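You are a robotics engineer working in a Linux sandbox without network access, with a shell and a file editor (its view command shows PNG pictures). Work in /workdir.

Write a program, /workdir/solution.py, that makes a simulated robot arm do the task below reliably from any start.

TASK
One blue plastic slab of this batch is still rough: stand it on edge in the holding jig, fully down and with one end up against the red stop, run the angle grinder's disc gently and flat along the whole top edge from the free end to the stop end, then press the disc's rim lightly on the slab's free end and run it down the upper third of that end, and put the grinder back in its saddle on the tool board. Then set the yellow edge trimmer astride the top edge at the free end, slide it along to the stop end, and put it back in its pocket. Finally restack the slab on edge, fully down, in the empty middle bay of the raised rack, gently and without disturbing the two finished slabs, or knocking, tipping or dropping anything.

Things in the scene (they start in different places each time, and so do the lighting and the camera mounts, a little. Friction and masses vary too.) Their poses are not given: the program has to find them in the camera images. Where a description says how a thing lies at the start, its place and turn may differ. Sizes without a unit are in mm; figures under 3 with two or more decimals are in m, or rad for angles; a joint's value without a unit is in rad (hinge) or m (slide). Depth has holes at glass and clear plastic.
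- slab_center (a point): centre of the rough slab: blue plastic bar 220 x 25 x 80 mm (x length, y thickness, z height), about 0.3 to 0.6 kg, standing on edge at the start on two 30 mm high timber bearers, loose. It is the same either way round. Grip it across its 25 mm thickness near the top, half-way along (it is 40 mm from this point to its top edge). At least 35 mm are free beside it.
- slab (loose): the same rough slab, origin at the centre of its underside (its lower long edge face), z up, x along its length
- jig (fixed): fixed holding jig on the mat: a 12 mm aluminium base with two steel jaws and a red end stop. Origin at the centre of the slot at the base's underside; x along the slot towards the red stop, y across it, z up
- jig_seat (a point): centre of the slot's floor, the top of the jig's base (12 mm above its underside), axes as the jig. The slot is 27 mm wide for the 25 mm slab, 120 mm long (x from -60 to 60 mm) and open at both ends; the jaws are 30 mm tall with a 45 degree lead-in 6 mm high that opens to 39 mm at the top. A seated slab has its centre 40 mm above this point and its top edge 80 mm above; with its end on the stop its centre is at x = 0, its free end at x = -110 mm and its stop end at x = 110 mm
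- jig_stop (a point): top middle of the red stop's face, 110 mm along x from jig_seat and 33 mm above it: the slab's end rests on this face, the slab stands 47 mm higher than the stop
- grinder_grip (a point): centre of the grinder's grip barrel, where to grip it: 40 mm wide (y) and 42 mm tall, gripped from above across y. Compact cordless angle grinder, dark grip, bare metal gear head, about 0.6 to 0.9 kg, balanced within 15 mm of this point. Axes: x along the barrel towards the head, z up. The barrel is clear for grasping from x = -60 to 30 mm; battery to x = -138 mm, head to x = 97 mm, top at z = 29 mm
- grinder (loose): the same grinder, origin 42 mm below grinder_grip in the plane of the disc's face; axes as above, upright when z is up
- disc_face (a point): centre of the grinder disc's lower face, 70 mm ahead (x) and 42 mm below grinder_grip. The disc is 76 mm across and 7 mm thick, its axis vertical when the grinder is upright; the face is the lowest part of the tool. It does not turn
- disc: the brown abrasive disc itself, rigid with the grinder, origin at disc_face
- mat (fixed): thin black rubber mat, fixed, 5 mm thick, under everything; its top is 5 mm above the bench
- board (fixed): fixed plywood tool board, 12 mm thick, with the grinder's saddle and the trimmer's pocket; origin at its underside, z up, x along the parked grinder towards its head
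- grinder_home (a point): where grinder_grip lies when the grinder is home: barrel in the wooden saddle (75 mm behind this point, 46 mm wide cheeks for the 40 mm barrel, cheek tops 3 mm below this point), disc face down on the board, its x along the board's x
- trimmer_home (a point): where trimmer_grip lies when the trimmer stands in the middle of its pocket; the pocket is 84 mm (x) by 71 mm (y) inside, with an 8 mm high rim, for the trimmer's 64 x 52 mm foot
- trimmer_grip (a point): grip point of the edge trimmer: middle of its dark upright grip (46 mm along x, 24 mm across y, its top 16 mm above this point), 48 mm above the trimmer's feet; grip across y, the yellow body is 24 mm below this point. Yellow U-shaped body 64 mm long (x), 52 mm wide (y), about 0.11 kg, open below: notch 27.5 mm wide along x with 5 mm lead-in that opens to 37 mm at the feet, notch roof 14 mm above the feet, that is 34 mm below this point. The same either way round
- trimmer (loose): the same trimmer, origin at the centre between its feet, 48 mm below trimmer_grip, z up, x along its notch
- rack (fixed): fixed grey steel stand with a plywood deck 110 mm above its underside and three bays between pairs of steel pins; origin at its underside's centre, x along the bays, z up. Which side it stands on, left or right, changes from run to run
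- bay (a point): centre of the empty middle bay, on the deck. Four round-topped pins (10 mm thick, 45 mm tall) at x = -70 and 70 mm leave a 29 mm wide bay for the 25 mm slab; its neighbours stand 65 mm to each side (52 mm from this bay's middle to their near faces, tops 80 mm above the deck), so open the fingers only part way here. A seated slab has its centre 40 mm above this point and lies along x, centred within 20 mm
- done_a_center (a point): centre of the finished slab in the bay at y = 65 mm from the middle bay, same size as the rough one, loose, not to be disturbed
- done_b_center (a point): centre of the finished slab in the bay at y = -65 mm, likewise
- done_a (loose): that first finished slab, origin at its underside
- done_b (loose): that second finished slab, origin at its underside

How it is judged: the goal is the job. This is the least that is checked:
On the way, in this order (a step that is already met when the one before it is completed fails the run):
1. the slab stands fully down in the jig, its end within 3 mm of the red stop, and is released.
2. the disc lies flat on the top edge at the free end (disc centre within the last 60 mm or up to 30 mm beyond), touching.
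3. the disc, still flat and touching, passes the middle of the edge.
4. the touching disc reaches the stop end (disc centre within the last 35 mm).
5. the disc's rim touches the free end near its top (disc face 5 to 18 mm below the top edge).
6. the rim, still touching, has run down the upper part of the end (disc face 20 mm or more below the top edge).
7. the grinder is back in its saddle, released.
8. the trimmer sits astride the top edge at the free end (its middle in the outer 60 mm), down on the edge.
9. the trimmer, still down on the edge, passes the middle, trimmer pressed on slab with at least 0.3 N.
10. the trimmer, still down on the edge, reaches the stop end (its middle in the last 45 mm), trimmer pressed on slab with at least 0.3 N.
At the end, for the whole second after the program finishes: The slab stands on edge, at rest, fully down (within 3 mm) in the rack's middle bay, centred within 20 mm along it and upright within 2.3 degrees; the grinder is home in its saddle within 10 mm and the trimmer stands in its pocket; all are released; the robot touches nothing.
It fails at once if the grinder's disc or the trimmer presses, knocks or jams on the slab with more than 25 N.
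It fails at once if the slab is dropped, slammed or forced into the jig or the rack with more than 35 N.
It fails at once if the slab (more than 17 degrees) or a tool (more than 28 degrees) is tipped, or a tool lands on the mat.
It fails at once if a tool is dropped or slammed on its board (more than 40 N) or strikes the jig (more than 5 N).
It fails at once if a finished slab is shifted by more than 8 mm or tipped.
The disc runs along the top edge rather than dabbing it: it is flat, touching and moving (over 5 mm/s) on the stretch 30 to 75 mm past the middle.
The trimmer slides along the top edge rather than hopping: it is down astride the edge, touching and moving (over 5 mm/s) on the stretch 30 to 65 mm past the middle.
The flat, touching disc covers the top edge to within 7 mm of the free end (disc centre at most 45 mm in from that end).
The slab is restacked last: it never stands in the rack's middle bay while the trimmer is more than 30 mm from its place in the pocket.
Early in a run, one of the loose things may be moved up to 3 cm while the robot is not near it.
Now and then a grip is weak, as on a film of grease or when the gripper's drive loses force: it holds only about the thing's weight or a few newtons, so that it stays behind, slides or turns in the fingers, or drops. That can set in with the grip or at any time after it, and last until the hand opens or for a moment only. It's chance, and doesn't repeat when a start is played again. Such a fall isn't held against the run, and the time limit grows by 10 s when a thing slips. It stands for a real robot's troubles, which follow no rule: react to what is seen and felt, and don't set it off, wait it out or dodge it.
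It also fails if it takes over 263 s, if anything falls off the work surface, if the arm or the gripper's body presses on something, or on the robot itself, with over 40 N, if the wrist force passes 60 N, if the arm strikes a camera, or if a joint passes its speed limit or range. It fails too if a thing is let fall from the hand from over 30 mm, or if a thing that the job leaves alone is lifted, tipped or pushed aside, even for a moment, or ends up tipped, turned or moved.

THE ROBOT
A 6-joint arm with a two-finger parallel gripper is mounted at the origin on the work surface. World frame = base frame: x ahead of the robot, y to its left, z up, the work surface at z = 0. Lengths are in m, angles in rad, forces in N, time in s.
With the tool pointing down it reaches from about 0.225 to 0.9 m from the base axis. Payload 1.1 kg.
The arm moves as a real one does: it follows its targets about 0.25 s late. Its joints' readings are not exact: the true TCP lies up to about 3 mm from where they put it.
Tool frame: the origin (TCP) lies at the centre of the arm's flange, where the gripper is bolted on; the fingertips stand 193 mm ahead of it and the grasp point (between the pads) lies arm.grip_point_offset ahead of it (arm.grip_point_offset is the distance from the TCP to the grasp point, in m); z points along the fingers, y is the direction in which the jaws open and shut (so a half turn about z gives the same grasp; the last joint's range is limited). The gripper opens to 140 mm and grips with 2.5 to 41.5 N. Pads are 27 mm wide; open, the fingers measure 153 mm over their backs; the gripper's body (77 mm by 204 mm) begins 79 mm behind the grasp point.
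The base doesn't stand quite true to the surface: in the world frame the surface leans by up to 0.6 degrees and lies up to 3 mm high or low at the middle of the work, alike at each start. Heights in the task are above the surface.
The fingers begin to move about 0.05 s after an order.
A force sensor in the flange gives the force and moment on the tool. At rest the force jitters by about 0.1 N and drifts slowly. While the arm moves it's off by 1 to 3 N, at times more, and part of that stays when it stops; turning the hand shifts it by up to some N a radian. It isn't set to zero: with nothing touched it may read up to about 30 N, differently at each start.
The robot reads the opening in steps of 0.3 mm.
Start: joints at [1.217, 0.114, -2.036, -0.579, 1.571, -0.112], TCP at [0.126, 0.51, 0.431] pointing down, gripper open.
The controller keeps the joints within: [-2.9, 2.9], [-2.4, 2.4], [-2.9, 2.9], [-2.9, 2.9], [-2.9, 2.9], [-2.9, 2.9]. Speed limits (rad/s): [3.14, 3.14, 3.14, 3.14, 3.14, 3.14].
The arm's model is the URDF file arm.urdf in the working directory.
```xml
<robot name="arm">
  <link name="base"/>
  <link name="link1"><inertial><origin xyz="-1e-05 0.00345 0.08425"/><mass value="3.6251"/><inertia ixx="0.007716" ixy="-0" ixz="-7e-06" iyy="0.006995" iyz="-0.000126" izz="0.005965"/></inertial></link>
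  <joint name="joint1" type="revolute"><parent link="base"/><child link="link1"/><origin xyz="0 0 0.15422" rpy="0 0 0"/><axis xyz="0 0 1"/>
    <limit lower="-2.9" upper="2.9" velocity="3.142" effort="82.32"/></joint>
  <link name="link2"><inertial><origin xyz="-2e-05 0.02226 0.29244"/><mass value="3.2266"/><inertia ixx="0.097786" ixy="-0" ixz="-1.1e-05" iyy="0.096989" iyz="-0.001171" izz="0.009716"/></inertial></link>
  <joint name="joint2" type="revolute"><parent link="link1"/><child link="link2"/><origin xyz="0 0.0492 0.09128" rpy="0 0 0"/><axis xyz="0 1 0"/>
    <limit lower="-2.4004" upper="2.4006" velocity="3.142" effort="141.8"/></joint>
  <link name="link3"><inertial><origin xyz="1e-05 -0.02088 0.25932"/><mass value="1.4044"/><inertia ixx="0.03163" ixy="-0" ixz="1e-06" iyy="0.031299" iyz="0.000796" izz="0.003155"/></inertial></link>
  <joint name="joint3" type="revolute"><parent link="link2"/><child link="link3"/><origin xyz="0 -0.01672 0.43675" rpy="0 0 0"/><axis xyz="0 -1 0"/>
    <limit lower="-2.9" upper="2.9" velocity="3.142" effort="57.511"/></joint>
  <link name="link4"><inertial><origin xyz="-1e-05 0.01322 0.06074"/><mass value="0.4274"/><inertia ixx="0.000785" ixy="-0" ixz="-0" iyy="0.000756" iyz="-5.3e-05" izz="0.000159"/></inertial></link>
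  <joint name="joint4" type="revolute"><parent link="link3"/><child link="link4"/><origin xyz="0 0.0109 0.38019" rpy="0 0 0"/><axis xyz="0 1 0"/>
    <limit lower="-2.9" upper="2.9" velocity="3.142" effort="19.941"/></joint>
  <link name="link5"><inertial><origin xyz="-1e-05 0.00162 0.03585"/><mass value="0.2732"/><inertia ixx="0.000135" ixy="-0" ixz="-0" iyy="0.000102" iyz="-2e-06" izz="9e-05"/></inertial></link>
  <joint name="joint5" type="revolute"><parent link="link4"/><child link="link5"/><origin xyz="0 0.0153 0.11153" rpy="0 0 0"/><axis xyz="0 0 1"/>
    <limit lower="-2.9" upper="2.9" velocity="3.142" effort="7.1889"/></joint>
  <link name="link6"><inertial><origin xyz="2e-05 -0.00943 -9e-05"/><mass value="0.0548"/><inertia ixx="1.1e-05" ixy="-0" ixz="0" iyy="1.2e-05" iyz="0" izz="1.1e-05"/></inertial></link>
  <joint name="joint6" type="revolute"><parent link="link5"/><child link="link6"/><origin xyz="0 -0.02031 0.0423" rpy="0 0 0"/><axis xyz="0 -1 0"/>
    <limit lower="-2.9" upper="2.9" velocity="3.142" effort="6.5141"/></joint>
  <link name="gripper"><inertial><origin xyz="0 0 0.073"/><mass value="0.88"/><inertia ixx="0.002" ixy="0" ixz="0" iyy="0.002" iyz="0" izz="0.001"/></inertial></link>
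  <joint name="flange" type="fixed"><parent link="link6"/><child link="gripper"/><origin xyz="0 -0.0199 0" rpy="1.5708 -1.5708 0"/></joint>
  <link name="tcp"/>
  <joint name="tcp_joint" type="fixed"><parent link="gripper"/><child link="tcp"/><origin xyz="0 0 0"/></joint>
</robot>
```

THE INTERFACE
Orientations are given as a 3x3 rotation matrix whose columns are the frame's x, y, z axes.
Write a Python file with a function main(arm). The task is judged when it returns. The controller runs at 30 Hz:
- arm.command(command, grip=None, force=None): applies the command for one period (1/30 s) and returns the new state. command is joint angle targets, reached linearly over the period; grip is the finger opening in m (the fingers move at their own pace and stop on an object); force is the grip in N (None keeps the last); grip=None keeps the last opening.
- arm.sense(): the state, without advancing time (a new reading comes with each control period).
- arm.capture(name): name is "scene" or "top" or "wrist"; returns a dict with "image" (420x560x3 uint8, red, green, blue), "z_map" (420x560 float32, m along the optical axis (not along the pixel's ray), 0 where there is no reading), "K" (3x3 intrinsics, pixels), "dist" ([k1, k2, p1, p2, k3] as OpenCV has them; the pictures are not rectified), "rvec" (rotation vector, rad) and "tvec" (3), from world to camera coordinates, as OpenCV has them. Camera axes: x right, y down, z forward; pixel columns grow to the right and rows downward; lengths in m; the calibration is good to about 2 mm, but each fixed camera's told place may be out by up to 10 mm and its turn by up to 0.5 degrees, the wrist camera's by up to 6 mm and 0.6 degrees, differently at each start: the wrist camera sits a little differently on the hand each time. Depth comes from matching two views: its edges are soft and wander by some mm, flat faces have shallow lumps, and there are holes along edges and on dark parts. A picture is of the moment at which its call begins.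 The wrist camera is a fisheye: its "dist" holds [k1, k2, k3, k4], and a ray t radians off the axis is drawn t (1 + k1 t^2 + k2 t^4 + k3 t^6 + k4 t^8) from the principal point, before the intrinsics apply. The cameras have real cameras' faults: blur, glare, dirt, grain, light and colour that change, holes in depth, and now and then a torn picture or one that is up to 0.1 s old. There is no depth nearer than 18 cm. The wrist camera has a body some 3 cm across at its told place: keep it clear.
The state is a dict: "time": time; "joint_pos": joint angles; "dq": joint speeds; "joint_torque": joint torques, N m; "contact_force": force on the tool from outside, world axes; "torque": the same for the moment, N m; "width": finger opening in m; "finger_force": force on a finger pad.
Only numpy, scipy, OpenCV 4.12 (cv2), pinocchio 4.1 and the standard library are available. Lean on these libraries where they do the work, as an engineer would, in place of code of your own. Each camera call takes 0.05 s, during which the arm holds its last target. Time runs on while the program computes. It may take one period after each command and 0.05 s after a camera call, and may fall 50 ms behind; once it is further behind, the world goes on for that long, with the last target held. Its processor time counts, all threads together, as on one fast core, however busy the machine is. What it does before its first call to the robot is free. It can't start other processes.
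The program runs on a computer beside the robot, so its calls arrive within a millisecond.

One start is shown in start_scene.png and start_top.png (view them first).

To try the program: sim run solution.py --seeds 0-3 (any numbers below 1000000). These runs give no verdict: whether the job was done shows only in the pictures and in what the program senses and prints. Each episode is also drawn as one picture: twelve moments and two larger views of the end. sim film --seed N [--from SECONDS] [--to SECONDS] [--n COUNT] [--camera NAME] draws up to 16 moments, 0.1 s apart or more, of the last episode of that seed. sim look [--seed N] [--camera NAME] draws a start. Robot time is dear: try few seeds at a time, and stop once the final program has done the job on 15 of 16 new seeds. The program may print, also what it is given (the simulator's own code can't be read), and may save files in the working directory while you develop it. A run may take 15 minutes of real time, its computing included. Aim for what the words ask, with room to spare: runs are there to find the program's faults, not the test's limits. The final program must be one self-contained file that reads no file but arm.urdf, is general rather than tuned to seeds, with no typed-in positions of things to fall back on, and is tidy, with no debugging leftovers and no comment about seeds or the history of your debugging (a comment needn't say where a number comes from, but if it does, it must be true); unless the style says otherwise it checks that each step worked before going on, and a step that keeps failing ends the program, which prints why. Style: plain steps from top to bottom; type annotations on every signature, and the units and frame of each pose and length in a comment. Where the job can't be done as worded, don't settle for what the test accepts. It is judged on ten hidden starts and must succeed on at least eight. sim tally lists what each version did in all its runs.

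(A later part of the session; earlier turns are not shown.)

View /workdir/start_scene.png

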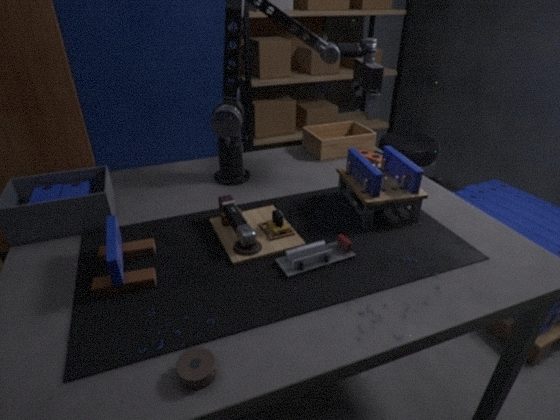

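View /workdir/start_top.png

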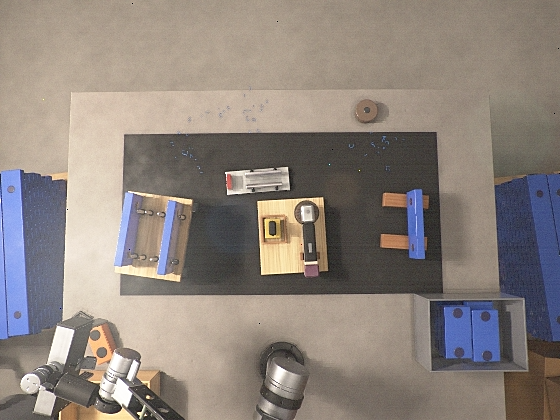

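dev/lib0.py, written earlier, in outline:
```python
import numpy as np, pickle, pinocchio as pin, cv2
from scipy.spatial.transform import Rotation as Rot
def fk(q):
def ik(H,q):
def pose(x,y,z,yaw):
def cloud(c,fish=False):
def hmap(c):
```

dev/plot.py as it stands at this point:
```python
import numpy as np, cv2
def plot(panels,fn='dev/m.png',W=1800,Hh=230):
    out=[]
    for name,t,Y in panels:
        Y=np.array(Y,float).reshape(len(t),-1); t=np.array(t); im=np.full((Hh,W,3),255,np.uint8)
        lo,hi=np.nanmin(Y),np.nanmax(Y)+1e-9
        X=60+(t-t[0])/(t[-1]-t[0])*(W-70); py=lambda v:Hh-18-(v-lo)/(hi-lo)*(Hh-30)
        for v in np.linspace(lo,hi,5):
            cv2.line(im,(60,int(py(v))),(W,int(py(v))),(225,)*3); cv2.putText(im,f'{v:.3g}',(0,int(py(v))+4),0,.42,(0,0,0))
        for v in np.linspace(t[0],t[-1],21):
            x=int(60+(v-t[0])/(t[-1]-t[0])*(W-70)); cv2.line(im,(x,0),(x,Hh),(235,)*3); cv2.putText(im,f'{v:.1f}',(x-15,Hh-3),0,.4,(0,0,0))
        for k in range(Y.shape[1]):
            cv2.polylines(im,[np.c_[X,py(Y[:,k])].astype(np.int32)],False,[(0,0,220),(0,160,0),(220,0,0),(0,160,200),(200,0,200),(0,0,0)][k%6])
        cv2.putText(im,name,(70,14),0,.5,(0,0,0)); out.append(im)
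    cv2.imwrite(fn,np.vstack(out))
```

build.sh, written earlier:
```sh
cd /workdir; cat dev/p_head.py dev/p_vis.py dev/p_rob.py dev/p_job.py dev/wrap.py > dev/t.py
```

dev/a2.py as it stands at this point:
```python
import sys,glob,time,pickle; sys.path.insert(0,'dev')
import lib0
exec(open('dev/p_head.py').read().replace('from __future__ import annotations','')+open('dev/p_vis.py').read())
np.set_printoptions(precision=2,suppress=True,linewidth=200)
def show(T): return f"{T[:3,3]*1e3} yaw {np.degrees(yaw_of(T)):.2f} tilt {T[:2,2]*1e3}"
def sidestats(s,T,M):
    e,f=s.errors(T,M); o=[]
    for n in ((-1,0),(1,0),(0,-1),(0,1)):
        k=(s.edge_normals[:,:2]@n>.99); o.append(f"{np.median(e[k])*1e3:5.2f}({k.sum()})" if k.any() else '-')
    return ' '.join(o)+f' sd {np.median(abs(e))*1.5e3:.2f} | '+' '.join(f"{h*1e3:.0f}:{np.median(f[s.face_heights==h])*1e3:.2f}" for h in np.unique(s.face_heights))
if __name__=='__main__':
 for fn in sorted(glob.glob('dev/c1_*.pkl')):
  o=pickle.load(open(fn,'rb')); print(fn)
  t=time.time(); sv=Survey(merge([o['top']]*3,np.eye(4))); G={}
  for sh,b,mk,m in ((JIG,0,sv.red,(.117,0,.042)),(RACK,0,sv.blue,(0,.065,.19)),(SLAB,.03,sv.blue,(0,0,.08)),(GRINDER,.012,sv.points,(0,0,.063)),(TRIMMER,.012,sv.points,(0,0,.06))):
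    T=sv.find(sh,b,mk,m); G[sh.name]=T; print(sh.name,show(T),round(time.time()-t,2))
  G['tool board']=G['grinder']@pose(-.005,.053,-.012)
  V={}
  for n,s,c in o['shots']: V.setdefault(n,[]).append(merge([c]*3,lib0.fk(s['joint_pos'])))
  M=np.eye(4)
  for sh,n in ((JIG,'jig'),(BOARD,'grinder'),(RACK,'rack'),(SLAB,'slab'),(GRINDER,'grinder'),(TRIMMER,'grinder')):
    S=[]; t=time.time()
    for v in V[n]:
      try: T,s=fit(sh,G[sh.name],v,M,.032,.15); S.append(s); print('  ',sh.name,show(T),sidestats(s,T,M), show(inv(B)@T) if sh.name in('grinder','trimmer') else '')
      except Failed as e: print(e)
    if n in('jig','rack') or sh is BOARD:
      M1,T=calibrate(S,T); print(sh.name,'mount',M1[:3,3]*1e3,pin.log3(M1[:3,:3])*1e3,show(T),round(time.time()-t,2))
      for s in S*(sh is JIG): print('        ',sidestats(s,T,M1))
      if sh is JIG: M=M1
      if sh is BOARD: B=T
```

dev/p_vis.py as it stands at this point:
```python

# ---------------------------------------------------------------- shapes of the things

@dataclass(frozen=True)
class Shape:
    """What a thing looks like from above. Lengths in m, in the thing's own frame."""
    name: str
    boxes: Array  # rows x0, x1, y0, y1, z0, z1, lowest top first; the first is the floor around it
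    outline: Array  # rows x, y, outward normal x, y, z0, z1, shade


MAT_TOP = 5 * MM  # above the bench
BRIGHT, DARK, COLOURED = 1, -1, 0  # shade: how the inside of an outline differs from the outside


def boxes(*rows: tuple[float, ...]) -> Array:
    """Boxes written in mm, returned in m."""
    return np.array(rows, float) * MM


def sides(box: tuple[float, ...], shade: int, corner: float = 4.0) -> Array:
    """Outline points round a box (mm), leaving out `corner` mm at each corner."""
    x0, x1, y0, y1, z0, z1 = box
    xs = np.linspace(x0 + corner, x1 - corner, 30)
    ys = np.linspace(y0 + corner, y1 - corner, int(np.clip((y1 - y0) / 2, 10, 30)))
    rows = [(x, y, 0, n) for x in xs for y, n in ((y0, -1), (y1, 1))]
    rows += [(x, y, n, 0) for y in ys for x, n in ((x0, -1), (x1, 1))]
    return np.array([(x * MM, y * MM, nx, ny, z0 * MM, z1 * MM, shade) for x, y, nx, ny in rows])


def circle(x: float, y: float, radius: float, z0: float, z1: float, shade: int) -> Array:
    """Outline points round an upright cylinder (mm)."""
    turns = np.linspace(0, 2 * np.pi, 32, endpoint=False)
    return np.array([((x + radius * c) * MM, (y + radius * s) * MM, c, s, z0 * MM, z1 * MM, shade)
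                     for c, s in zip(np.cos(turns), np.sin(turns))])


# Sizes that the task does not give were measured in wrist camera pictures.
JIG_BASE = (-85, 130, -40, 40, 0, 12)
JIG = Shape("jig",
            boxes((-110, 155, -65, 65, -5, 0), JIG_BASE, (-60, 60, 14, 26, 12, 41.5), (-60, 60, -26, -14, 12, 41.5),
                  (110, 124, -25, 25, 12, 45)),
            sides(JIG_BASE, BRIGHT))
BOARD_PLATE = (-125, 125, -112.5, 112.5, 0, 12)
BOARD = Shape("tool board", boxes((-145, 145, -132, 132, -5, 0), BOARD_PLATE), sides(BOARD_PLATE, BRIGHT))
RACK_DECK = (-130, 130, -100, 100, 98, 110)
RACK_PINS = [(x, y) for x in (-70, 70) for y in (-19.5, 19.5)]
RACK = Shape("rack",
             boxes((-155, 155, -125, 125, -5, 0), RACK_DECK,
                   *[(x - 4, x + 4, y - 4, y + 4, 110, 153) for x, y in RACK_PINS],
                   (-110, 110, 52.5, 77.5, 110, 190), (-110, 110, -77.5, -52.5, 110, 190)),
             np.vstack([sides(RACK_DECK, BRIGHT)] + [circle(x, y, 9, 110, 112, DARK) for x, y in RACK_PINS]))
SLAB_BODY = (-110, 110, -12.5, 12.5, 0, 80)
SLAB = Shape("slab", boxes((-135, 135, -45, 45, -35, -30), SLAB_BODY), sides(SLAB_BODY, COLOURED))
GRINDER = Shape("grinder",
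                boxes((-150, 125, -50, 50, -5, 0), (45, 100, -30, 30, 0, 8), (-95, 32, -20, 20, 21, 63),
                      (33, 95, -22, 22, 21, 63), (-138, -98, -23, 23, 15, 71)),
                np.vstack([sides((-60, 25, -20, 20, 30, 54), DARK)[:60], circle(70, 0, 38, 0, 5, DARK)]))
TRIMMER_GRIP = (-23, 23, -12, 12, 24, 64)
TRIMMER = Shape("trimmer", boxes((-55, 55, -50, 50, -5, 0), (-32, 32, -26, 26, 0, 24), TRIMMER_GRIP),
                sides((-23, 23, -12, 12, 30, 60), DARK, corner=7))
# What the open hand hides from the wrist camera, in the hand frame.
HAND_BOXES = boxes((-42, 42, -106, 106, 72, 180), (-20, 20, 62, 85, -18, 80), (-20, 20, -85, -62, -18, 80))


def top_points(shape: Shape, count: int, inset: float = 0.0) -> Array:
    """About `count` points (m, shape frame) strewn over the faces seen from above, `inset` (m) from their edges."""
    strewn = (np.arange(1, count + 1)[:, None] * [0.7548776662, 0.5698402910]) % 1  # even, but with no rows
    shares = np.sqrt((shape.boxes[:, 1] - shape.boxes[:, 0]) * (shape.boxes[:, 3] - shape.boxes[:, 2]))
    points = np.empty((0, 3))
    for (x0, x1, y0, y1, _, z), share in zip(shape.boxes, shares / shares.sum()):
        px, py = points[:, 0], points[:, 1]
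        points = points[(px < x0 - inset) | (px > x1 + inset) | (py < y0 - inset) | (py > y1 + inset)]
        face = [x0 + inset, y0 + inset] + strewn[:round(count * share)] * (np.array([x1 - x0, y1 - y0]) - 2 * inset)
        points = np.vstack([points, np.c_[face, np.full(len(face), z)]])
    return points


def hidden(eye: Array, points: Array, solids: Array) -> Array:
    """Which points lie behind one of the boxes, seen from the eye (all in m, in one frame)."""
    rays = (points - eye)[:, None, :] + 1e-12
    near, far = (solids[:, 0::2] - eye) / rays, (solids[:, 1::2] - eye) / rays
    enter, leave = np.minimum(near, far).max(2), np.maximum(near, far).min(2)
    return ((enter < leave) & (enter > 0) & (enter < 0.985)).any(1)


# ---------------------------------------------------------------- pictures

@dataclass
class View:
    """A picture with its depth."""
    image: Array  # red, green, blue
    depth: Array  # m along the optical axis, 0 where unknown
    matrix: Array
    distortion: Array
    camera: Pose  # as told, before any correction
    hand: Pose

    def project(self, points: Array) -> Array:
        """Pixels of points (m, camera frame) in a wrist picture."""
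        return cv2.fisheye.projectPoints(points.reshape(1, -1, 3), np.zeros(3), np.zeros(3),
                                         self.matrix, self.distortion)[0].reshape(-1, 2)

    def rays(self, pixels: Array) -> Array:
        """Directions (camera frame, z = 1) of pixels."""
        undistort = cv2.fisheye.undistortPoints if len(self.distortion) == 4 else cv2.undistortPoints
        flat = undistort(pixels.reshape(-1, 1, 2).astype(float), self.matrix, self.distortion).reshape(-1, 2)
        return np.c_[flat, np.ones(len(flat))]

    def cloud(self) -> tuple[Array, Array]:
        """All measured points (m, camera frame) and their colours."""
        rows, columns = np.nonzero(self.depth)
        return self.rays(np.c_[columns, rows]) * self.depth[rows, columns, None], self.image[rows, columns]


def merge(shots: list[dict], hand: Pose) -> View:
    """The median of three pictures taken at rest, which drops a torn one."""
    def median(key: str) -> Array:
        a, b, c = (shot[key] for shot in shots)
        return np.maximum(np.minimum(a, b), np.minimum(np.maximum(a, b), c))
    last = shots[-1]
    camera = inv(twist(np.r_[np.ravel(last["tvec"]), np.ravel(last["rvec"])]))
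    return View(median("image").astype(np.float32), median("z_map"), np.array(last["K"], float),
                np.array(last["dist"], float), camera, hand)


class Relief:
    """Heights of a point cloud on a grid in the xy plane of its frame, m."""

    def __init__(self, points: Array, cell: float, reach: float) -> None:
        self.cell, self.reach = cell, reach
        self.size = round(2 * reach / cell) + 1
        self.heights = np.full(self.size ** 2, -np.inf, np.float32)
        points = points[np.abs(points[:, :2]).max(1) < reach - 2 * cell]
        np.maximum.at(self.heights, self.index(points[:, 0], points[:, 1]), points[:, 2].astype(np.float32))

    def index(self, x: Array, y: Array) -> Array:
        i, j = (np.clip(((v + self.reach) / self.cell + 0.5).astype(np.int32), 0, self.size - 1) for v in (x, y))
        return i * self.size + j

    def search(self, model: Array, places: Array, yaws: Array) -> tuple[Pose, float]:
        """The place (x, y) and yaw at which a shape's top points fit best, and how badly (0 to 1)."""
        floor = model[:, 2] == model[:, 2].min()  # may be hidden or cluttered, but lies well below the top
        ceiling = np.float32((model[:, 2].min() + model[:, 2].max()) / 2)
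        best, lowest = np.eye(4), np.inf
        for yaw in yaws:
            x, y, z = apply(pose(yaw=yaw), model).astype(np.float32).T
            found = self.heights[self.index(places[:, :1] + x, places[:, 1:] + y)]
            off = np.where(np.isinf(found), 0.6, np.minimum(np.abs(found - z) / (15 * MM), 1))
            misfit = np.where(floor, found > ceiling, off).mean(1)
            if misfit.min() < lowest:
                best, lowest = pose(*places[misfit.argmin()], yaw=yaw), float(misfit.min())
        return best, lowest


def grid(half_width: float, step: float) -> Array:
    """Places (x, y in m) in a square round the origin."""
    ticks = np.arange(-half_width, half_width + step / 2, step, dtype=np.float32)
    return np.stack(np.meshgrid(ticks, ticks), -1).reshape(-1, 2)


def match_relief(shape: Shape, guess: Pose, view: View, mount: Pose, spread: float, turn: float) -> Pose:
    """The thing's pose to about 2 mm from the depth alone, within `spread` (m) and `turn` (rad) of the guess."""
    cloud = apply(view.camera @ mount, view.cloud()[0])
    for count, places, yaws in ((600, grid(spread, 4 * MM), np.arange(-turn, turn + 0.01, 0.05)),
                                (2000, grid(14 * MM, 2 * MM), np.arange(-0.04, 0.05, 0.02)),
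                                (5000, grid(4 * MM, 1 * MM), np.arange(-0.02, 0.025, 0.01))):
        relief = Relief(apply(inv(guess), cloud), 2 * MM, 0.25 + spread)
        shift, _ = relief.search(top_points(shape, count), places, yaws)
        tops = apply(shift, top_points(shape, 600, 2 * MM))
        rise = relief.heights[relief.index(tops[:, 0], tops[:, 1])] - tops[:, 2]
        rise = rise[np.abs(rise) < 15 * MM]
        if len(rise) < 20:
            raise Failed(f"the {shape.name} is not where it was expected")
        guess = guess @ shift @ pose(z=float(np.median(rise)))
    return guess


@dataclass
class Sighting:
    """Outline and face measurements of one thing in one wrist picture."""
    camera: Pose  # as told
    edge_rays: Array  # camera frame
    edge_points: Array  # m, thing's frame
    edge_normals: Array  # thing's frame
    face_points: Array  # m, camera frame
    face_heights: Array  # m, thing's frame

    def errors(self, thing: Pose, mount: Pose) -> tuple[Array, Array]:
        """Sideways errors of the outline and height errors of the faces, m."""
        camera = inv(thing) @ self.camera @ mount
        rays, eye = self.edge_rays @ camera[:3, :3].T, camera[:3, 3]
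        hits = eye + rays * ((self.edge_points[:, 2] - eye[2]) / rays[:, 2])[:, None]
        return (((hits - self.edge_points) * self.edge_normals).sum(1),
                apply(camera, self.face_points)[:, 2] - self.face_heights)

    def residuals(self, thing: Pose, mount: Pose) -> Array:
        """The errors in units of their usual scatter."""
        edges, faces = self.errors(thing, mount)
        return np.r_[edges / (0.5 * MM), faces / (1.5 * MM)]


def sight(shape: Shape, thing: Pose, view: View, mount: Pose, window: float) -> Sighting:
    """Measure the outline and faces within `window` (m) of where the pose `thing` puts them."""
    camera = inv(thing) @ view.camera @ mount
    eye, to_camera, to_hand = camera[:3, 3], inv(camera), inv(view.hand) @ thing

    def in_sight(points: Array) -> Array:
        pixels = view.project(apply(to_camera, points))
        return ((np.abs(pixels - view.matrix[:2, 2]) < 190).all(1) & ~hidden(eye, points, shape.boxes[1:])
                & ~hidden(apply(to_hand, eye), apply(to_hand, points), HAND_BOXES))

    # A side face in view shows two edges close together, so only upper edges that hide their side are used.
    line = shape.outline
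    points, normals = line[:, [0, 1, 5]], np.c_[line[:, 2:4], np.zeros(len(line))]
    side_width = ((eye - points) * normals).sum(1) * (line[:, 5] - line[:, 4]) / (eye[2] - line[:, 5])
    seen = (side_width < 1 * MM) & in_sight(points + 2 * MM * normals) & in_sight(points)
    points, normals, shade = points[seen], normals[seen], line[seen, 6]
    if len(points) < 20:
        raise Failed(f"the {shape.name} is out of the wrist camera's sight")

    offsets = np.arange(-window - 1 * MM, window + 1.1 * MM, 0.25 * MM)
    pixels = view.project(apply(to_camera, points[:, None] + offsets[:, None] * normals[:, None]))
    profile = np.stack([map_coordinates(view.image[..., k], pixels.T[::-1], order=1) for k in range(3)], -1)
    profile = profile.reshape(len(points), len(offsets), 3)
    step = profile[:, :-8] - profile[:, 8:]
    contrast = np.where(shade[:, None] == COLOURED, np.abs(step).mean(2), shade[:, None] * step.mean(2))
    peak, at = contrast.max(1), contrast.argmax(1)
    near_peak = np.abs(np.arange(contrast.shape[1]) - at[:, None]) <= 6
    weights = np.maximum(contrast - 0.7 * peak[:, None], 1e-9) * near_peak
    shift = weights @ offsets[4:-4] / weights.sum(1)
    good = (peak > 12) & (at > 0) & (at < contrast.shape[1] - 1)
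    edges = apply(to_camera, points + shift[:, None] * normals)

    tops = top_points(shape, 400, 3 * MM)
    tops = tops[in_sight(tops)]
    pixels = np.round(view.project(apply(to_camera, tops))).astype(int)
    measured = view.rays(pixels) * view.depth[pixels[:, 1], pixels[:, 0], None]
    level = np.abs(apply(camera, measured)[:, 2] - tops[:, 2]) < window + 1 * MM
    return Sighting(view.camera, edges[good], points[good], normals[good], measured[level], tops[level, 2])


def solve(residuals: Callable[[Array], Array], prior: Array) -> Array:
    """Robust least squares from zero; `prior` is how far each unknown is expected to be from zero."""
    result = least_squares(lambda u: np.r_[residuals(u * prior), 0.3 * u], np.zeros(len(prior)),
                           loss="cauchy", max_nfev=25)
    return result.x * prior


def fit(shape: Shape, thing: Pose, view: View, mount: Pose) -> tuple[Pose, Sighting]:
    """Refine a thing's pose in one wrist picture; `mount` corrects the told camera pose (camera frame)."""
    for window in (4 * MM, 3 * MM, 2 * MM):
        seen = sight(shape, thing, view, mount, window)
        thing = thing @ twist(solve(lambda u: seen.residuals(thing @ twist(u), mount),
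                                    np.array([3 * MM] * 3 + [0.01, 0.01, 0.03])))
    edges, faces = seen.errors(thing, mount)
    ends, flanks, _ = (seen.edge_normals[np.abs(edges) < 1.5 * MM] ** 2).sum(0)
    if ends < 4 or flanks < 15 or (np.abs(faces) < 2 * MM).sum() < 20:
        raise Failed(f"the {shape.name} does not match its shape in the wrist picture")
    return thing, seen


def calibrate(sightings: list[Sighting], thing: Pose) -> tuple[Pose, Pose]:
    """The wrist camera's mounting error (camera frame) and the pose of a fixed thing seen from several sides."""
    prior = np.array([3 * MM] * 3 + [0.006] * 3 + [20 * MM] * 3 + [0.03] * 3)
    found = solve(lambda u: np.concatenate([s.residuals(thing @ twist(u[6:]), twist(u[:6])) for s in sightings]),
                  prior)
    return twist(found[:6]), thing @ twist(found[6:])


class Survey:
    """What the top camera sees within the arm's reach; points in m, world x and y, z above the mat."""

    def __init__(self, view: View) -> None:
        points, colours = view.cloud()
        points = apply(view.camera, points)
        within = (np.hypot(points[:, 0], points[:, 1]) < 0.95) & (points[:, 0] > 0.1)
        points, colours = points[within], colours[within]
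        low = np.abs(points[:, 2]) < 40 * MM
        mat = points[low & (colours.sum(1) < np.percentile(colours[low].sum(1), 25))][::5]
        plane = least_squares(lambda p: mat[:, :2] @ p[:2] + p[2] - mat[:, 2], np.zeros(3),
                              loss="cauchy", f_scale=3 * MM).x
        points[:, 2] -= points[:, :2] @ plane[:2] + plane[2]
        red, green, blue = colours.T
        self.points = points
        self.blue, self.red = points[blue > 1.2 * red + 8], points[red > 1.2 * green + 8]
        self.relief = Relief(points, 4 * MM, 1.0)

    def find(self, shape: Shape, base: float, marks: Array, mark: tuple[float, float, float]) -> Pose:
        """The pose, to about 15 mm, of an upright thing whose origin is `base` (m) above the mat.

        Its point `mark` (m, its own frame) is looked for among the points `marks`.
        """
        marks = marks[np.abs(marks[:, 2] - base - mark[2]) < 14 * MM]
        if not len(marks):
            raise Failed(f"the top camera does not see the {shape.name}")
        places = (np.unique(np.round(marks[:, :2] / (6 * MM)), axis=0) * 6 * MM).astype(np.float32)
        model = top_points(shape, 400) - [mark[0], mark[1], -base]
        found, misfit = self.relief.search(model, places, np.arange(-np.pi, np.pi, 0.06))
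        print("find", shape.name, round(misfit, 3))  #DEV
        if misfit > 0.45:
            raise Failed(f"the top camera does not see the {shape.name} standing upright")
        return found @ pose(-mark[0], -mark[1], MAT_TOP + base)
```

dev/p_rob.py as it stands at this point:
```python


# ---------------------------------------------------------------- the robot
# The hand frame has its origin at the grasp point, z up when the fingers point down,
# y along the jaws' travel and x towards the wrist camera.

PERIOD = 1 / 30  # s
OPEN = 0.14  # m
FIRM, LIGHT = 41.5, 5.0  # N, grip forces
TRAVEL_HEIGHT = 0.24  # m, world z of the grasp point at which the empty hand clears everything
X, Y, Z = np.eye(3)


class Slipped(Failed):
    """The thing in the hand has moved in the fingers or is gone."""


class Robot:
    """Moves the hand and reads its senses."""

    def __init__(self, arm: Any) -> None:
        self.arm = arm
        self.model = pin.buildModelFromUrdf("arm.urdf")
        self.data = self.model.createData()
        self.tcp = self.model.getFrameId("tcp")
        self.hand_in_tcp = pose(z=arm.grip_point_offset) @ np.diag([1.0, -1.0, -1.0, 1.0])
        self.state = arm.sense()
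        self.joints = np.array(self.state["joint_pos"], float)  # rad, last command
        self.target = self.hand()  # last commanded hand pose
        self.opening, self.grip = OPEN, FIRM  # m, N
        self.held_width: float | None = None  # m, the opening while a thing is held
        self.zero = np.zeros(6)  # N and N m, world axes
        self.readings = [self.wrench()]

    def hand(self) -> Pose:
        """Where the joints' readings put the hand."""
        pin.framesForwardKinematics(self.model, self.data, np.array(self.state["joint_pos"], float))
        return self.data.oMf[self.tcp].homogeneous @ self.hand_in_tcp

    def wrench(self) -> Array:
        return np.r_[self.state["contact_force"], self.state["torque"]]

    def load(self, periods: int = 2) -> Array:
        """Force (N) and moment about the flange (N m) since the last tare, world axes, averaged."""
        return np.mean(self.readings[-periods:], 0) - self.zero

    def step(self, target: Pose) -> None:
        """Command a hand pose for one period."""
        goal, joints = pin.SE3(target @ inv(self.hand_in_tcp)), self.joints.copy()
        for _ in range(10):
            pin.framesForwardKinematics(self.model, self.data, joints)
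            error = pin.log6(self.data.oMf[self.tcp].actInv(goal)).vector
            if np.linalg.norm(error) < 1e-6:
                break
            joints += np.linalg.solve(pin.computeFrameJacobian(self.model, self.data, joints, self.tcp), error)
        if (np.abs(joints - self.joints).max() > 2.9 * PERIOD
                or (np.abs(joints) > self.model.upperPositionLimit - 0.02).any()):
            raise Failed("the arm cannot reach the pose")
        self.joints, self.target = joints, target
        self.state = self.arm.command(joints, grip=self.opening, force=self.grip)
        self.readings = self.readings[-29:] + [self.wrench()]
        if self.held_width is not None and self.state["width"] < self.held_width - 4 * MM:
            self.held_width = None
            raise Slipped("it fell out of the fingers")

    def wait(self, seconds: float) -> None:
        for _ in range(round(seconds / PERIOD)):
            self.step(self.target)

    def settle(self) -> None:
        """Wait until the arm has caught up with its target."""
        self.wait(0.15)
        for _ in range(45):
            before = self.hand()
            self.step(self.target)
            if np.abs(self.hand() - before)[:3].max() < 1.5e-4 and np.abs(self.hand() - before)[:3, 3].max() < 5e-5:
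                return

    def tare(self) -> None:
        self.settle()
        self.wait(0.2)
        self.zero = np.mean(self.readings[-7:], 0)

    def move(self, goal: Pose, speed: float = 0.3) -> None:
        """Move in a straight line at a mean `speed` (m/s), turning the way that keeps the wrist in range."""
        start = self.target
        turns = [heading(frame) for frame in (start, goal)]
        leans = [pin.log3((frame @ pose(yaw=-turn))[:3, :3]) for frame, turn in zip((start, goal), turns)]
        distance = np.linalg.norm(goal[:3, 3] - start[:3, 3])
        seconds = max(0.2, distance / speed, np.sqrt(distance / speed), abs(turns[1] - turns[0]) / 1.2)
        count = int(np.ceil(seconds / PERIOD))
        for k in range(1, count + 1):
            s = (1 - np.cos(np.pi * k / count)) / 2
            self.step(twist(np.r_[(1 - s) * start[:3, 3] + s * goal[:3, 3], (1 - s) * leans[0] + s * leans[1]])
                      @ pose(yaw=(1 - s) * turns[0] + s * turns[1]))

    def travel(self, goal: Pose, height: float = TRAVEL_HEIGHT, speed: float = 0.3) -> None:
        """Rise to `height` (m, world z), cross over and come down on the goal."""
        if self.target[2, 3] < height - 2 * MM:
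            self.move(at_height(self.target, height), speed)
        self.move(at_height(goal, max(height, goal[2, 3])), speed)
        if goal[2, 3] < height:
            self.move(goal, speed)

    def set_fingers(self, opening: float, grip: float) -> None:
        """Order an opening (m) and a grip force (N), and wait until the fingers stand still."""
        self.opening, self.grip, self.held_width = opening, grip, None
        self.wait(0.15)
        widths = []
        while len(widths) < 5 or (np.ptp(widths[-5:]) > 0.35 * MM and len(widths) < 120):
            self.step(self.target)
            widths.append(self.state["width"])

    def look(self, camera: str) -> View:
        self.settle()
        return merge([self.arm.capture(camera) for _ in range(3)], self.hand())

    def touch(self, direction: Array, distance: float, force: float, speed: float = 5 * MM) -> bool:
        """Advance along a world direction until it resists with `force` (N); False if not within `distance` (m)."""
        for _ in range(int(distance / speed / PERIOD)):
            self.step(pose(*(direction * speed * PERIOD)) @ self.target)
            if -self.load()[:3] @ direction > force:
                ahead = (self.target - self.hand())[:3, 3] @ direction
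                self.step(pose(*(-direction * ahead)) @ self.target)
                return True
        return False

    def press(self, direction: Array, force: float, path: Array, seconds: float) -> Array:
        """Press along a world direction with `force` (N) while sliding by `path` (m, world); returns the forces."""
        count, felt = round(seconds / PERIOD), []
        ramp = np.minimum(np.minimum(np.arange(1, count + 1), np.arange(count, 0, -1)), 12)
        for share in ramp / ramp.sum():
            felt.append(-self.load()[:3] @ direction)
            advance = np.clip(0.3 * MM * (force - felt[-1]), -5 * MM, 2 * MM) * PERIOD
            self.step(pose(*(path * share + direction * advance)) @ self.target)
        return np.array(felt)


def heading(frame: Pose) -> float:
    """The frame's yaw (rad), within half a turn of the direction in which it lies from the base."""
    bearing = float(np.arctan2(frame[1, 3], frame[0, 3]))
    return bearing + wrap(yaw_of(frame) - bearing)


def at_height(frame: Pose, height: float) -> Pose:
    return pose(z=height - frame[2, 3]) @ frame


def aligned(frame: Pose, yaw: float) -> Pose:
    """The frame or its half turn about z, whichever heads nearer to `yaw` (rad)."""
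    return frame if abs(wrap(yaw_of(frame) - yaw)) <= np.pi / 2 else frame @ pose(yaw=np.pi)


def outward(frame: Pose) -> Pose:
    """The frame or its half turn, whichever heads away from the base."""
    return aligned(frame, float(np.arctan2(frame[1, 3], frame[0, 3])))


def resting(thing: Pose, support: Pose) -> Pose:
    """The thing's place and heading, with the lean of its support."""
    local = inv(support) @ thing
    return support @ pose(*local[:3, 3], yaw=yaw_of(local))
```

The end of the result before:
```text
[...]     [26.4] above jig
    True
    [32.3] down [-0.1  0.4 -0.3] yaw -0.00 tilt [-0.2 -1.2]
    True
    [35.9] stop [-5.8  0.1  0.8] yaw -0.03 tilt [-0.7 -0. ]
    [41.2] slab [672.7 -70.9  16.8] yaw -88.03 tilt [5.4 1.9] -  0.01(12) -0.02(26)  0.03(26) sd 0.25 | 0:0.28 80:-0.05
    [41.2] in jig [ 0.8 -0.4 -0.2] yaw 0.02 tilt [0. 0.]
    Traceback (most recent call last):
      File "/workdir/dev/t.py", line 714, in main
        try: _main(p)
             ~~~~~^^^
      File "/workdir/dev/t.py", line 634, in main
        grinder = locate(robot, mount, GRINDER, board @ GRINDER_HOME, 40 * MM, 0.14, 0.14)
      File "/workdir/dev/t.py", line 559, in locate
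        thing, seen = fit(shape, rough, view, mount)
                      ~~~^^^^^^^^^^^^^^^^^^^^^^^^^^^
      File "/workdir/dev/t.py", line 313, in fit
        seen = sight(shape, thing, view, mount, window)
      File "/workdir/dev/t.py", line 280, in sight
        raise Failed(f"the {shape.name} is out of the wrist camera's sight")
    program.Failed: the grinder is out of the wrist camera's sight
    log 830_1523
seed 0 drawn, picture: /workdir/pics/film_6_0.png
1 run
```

```bash
cd /workdir; cat > dev/pl.py <<'E'
import sys,pickle; sys.path.insert(0,'dev')
from lib0 import *
from plot import plot
o=pickle.load(open(f'dev/log_{sys.argv[1]}.pkl','rb')); t0,t1=map(float,sys.argv[2:4])
L=[l for l in o['L'] if t0<=l[3]['time']<=t1]; t=[l[3]['time'] for l in L]
F=np.array([l[3]['contact_force'] for l in L]);Tq=np.array([l[3]['torque'] for l in L])
pc=np.array([fk(l[0])[:3,3] for l in L]); pm=np.array([fk(l[3]['joint_pos'])[:3,3] for l in L])
ref=pm[len(pm)//2]; lim=float(sys.argv[4]) if len(sys.argv)>4 else 1e3
plot([('F',t,F-F[:5].mean(0)),('T',t,Tq-Tq[:5].mean(0)),('p mm (meas, cmd)',t,np.clip(np.c_[pm-ref,pc-ref]*1e3,-lim,lim)),('cmd-meas mm',t,np.clip((pc-pm)*1e3,-4,4)),('width, finger N',t,[(min(l[3]['width']*1e3,70),l[3]['finger_force']) for l in L])],Hh=260)
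E
python dev/pl.py 830_1523 26 39 8; cp dev/m.png dev/m2.png
cat > dev/vw.py <<'E'
import sys,pickle,cv2,numpy as np
o=pickle.load(open(f'dev/log_{sys.argv[1]}.pkl','rb')); C=o['C'][2::3]
print([(i,n,round(s['time'],1)) for i,(n,s,c) in enumerate(C)])
ims=[cv2.resize(C[int(i)][2]['image'][30:340,130:430,::-1],None,fx=2,fy=2,interpolation=cv2.INTER_CUBIC) for i in sys.argv[2:]]
while len(ims)%3: ims.append(ims[0]*0)
cv2.imwrite('dev/m.png',np.vstack([np.hstack(ims[i:i+3]) for i in range(0,len(ims),3)]))
E
python dev/vw.py 830_1523 -3 -2 -1 5 6
```

View /workdir/dev/m2.png

View /workdir/dev/m.png

```text
[(0, 'top', 0.3), (1, 'wrist', 5.5), (2, 'wrist', 7.2), (3, 'wrist', 10.8), (4, 'wrist', 13.3), (5, 'wrist', 16.4), (6, 'wrist', 21.4), (7, 'wrist', 41.1), (8, 'wrist', 43.5)]
```

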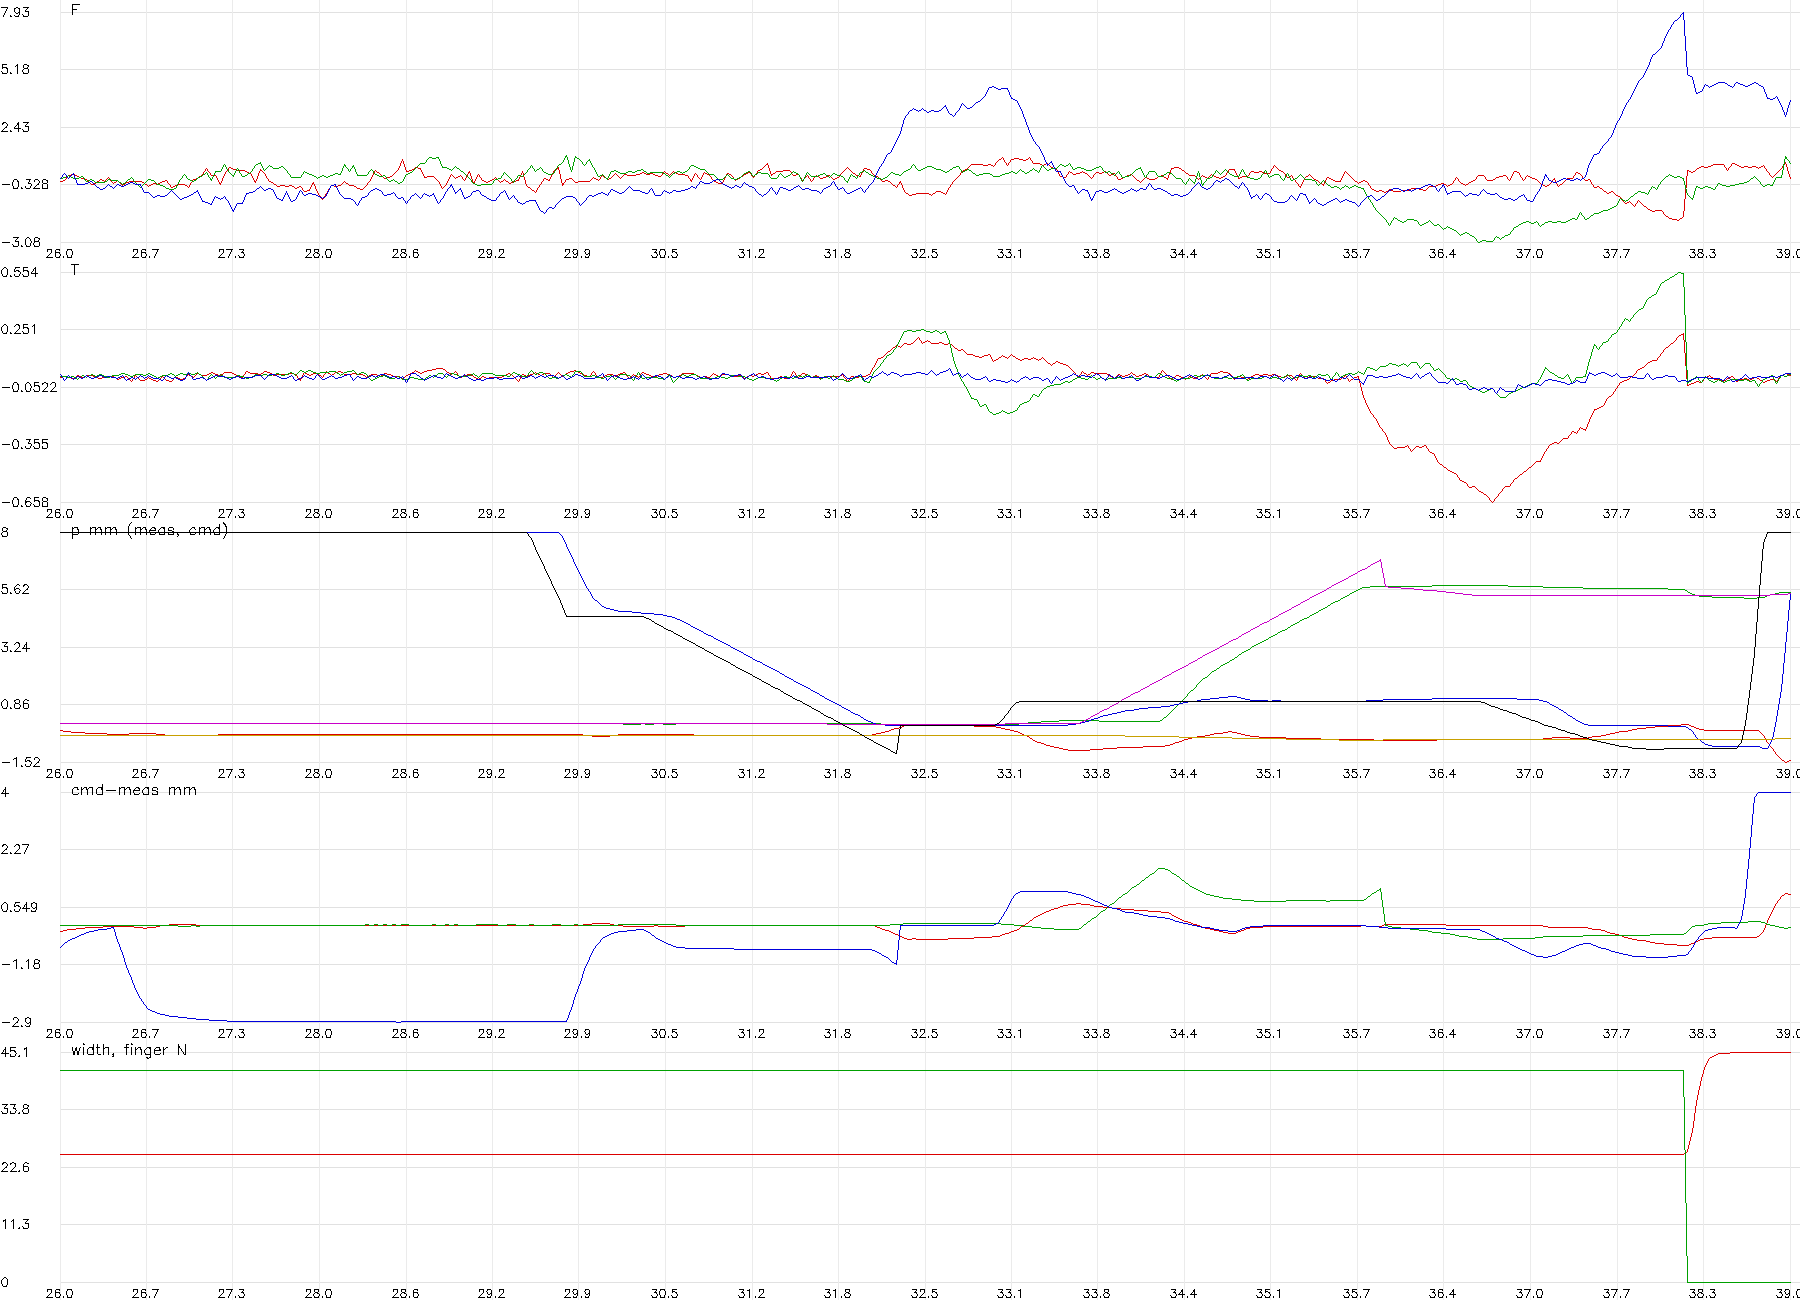

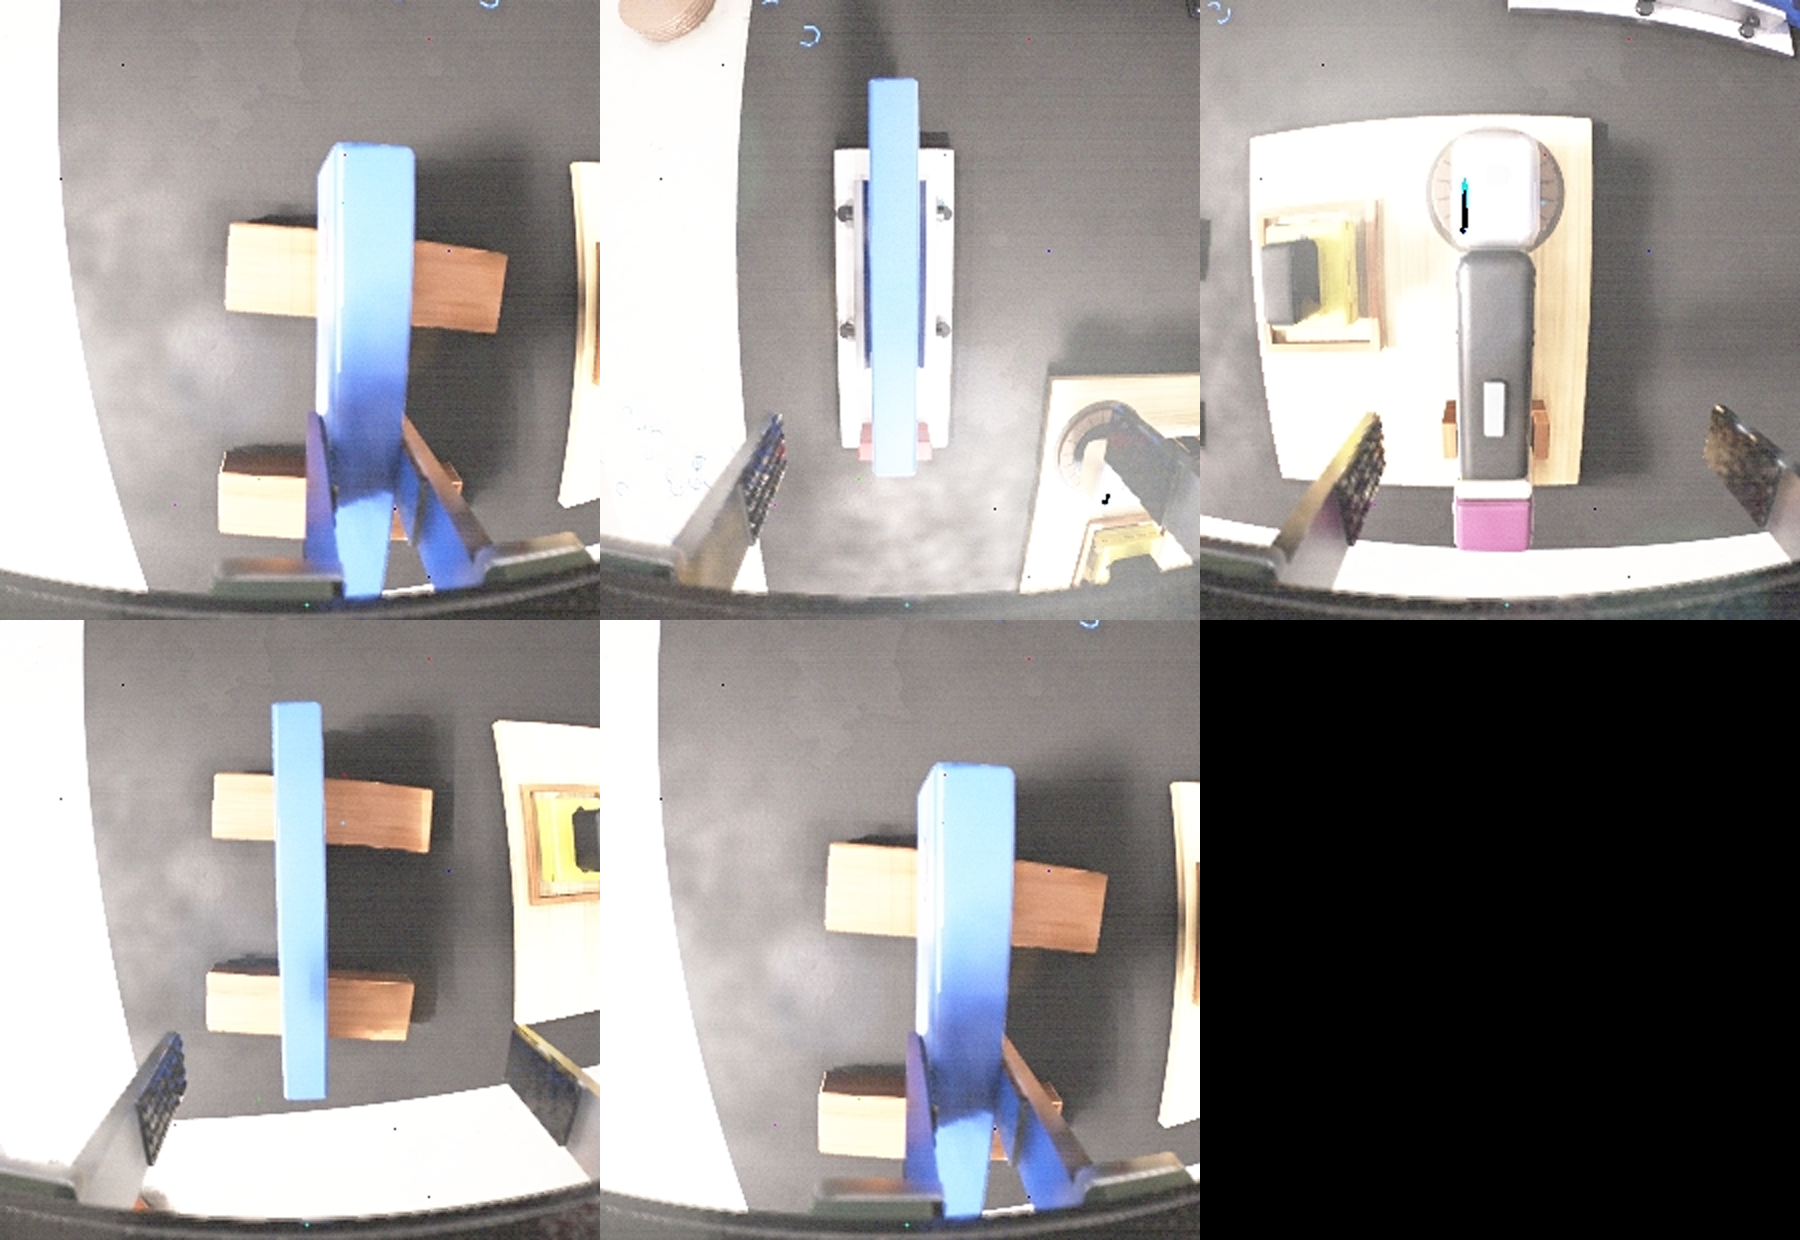

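```bash
cd /workdir; python - <<'E'
s=open('dev/p_vis.py').read()
s=s.replace("(-85, 130, -40, 40, 0, 12)","(-86, 130, -40, 40, 0, 12)")
s=s.replace("(-42, 42, -106, 106, 72, 180)","(-42, 42, -106, 106, 120, 180)").replace("-18, 80), (-20, 20, -85, -62, -18, 80)","-18, 120), (-20, 20, -85, -62, -18, 120)")
s=s.replace("sides((-60, 25, -20, 20, 30, 54), DARK)","sides((-60, 25, -19.5, 19.5, 45, 63), DARK)").replace("circle(70, 0, 38, 0, 5, DARK)","circle(70, 0, 38, 3, 5, DARK)")
s=s.replace("sides((-23, 23, -12, 12, 30, 60), DARK, corner=7)","sides(TRIMMER_GRIP, DARK, corner=6)")
open('dev/p_vis.py','w').write(s)
s=open('dev/p_rob.py').read()
s=s.replace('''            advance = np.clip(0.3 * MM * (force - felt[-1]), -5 * MM, 2 * MM) * PERIOD
''','''            ahead = (self.target - self.hand())[:3, 3] @ direction
            advance = np.clip(0.2 * MM * (force - felt[-1]), -2 * MM, 0.8 * MM) - ahead
''')
open('dev/p_rob.py','w').write(s)
E
sh dev/build.sh; sim run dev/t.py --seeds 0
```

```text
seed 0: ran (44.65 s, 1.37 s of it while the program computed)
  peaks (forces smoothed over 0.04 s; joint_speed as a share of its limit): {'wrist_N': 6.17, 'joint_speed': 0.61}
  printed:
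    find jig 0.267
    find rack 0.316
    find slab 0.137
    find grinder 0.254
    [10.8] mount [-3.56 -4.01 -0.85] [ 1.32 11.29  5.26] [672.2 -71.1   4.5] yaw 91.95 tilt [2.6 2.4]
         -0.08(30)  0.12(7)  0.12(30)  0.11(30) sd 0.23 | 0:0.06 12:0.09 42:0.28 45:-0.09
          0.05(30) -0.19(26)  0.03(30)  0.03(30) sd 0.29 | 0:0.03 12:0.16 42:-0.03 45:-0.12
         -0.08(30) -0.06(7) -0.03(30) -0.05(30) sd 0.24 | 0:-0.12 12:-0.04 42:0.04 45:-0.21
    [13.4] tool board [421.4 110.2   2.9] yaw 2.08 tilt [2.1 4.4]  0.04(20) -0.00(30) -0.23(30) -0.41(24) sd 0.37 | 0:0.15 12:0.35
    [16.5] slab [417.3 391.9  31.5] yaw -4.69 tilt [-0.3 21.5] -0.86(12) -0.30(12) -0.10(30) -0.08(28) sd 0.41 | -30:0.03 80:0.19
    [19.0] close
    [19.4] light 0.02528 [-0.27  0.03 -0.02  0.08  0.04  0.01]
    [19.7] firm 0.024960000000000003 [-0.39  0.37  0.14  0.12  0.1  -0.  ] 41.334872245788574
    [21.0] lifted [ 0.369  0.276 -5.742  0.017 -0.009 -0.   ]
    [26.3] above jig
    True
    [32.2] down [-0.   0.4 -0.3] yaw -0.00 tilt [-0.3 -1. ]
    True
    [35.5] stop [-4.6  0.1  0.8] yaw -0.04 tilt [-1.1 -0.1]
    [40.8] slab [673.  -72.3  16.3] yaw -88.06 tilt [3.5 3.8] -0.27(12) -0.96(12) -0.11(28) -0.01(30) sd 0.38 | 0:0.12 80:0.16
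    [40.8] in jig [-1.2 -0.7 -0.2] yaw -0.01 tilt [ 0. -0.]
    Traceback (most recent call last):
      File "/workdir/dev/t.py", line 715, in main
        try: _main(p)
             ~~~~~^^^
      File "/workdir/dev/t.py", line 635, in main
        grinder = locate(robot, mount, GRINDER, board @ GRINDER_HOME, 40 * MM, 0.14, 0.14)
      File "/workdir/dev/t.py", line 560, in locate
        thing, seen = fit(shape, rough, view, mount)
                      ~~~^^^^^^^^^^^^^^^^^^^^^^^^^^^
      File "/workdir/dev/t.py", line 319, in fit
        raise Failed(f"the {shape.name} does not match its shape in the wrist picture")
    program.Failed: the grinder does not match its shape in the wrist picture
    log 830_1523
seed 0 drawn, picture: /workdir/pics/film_7_0.png
1 run
```

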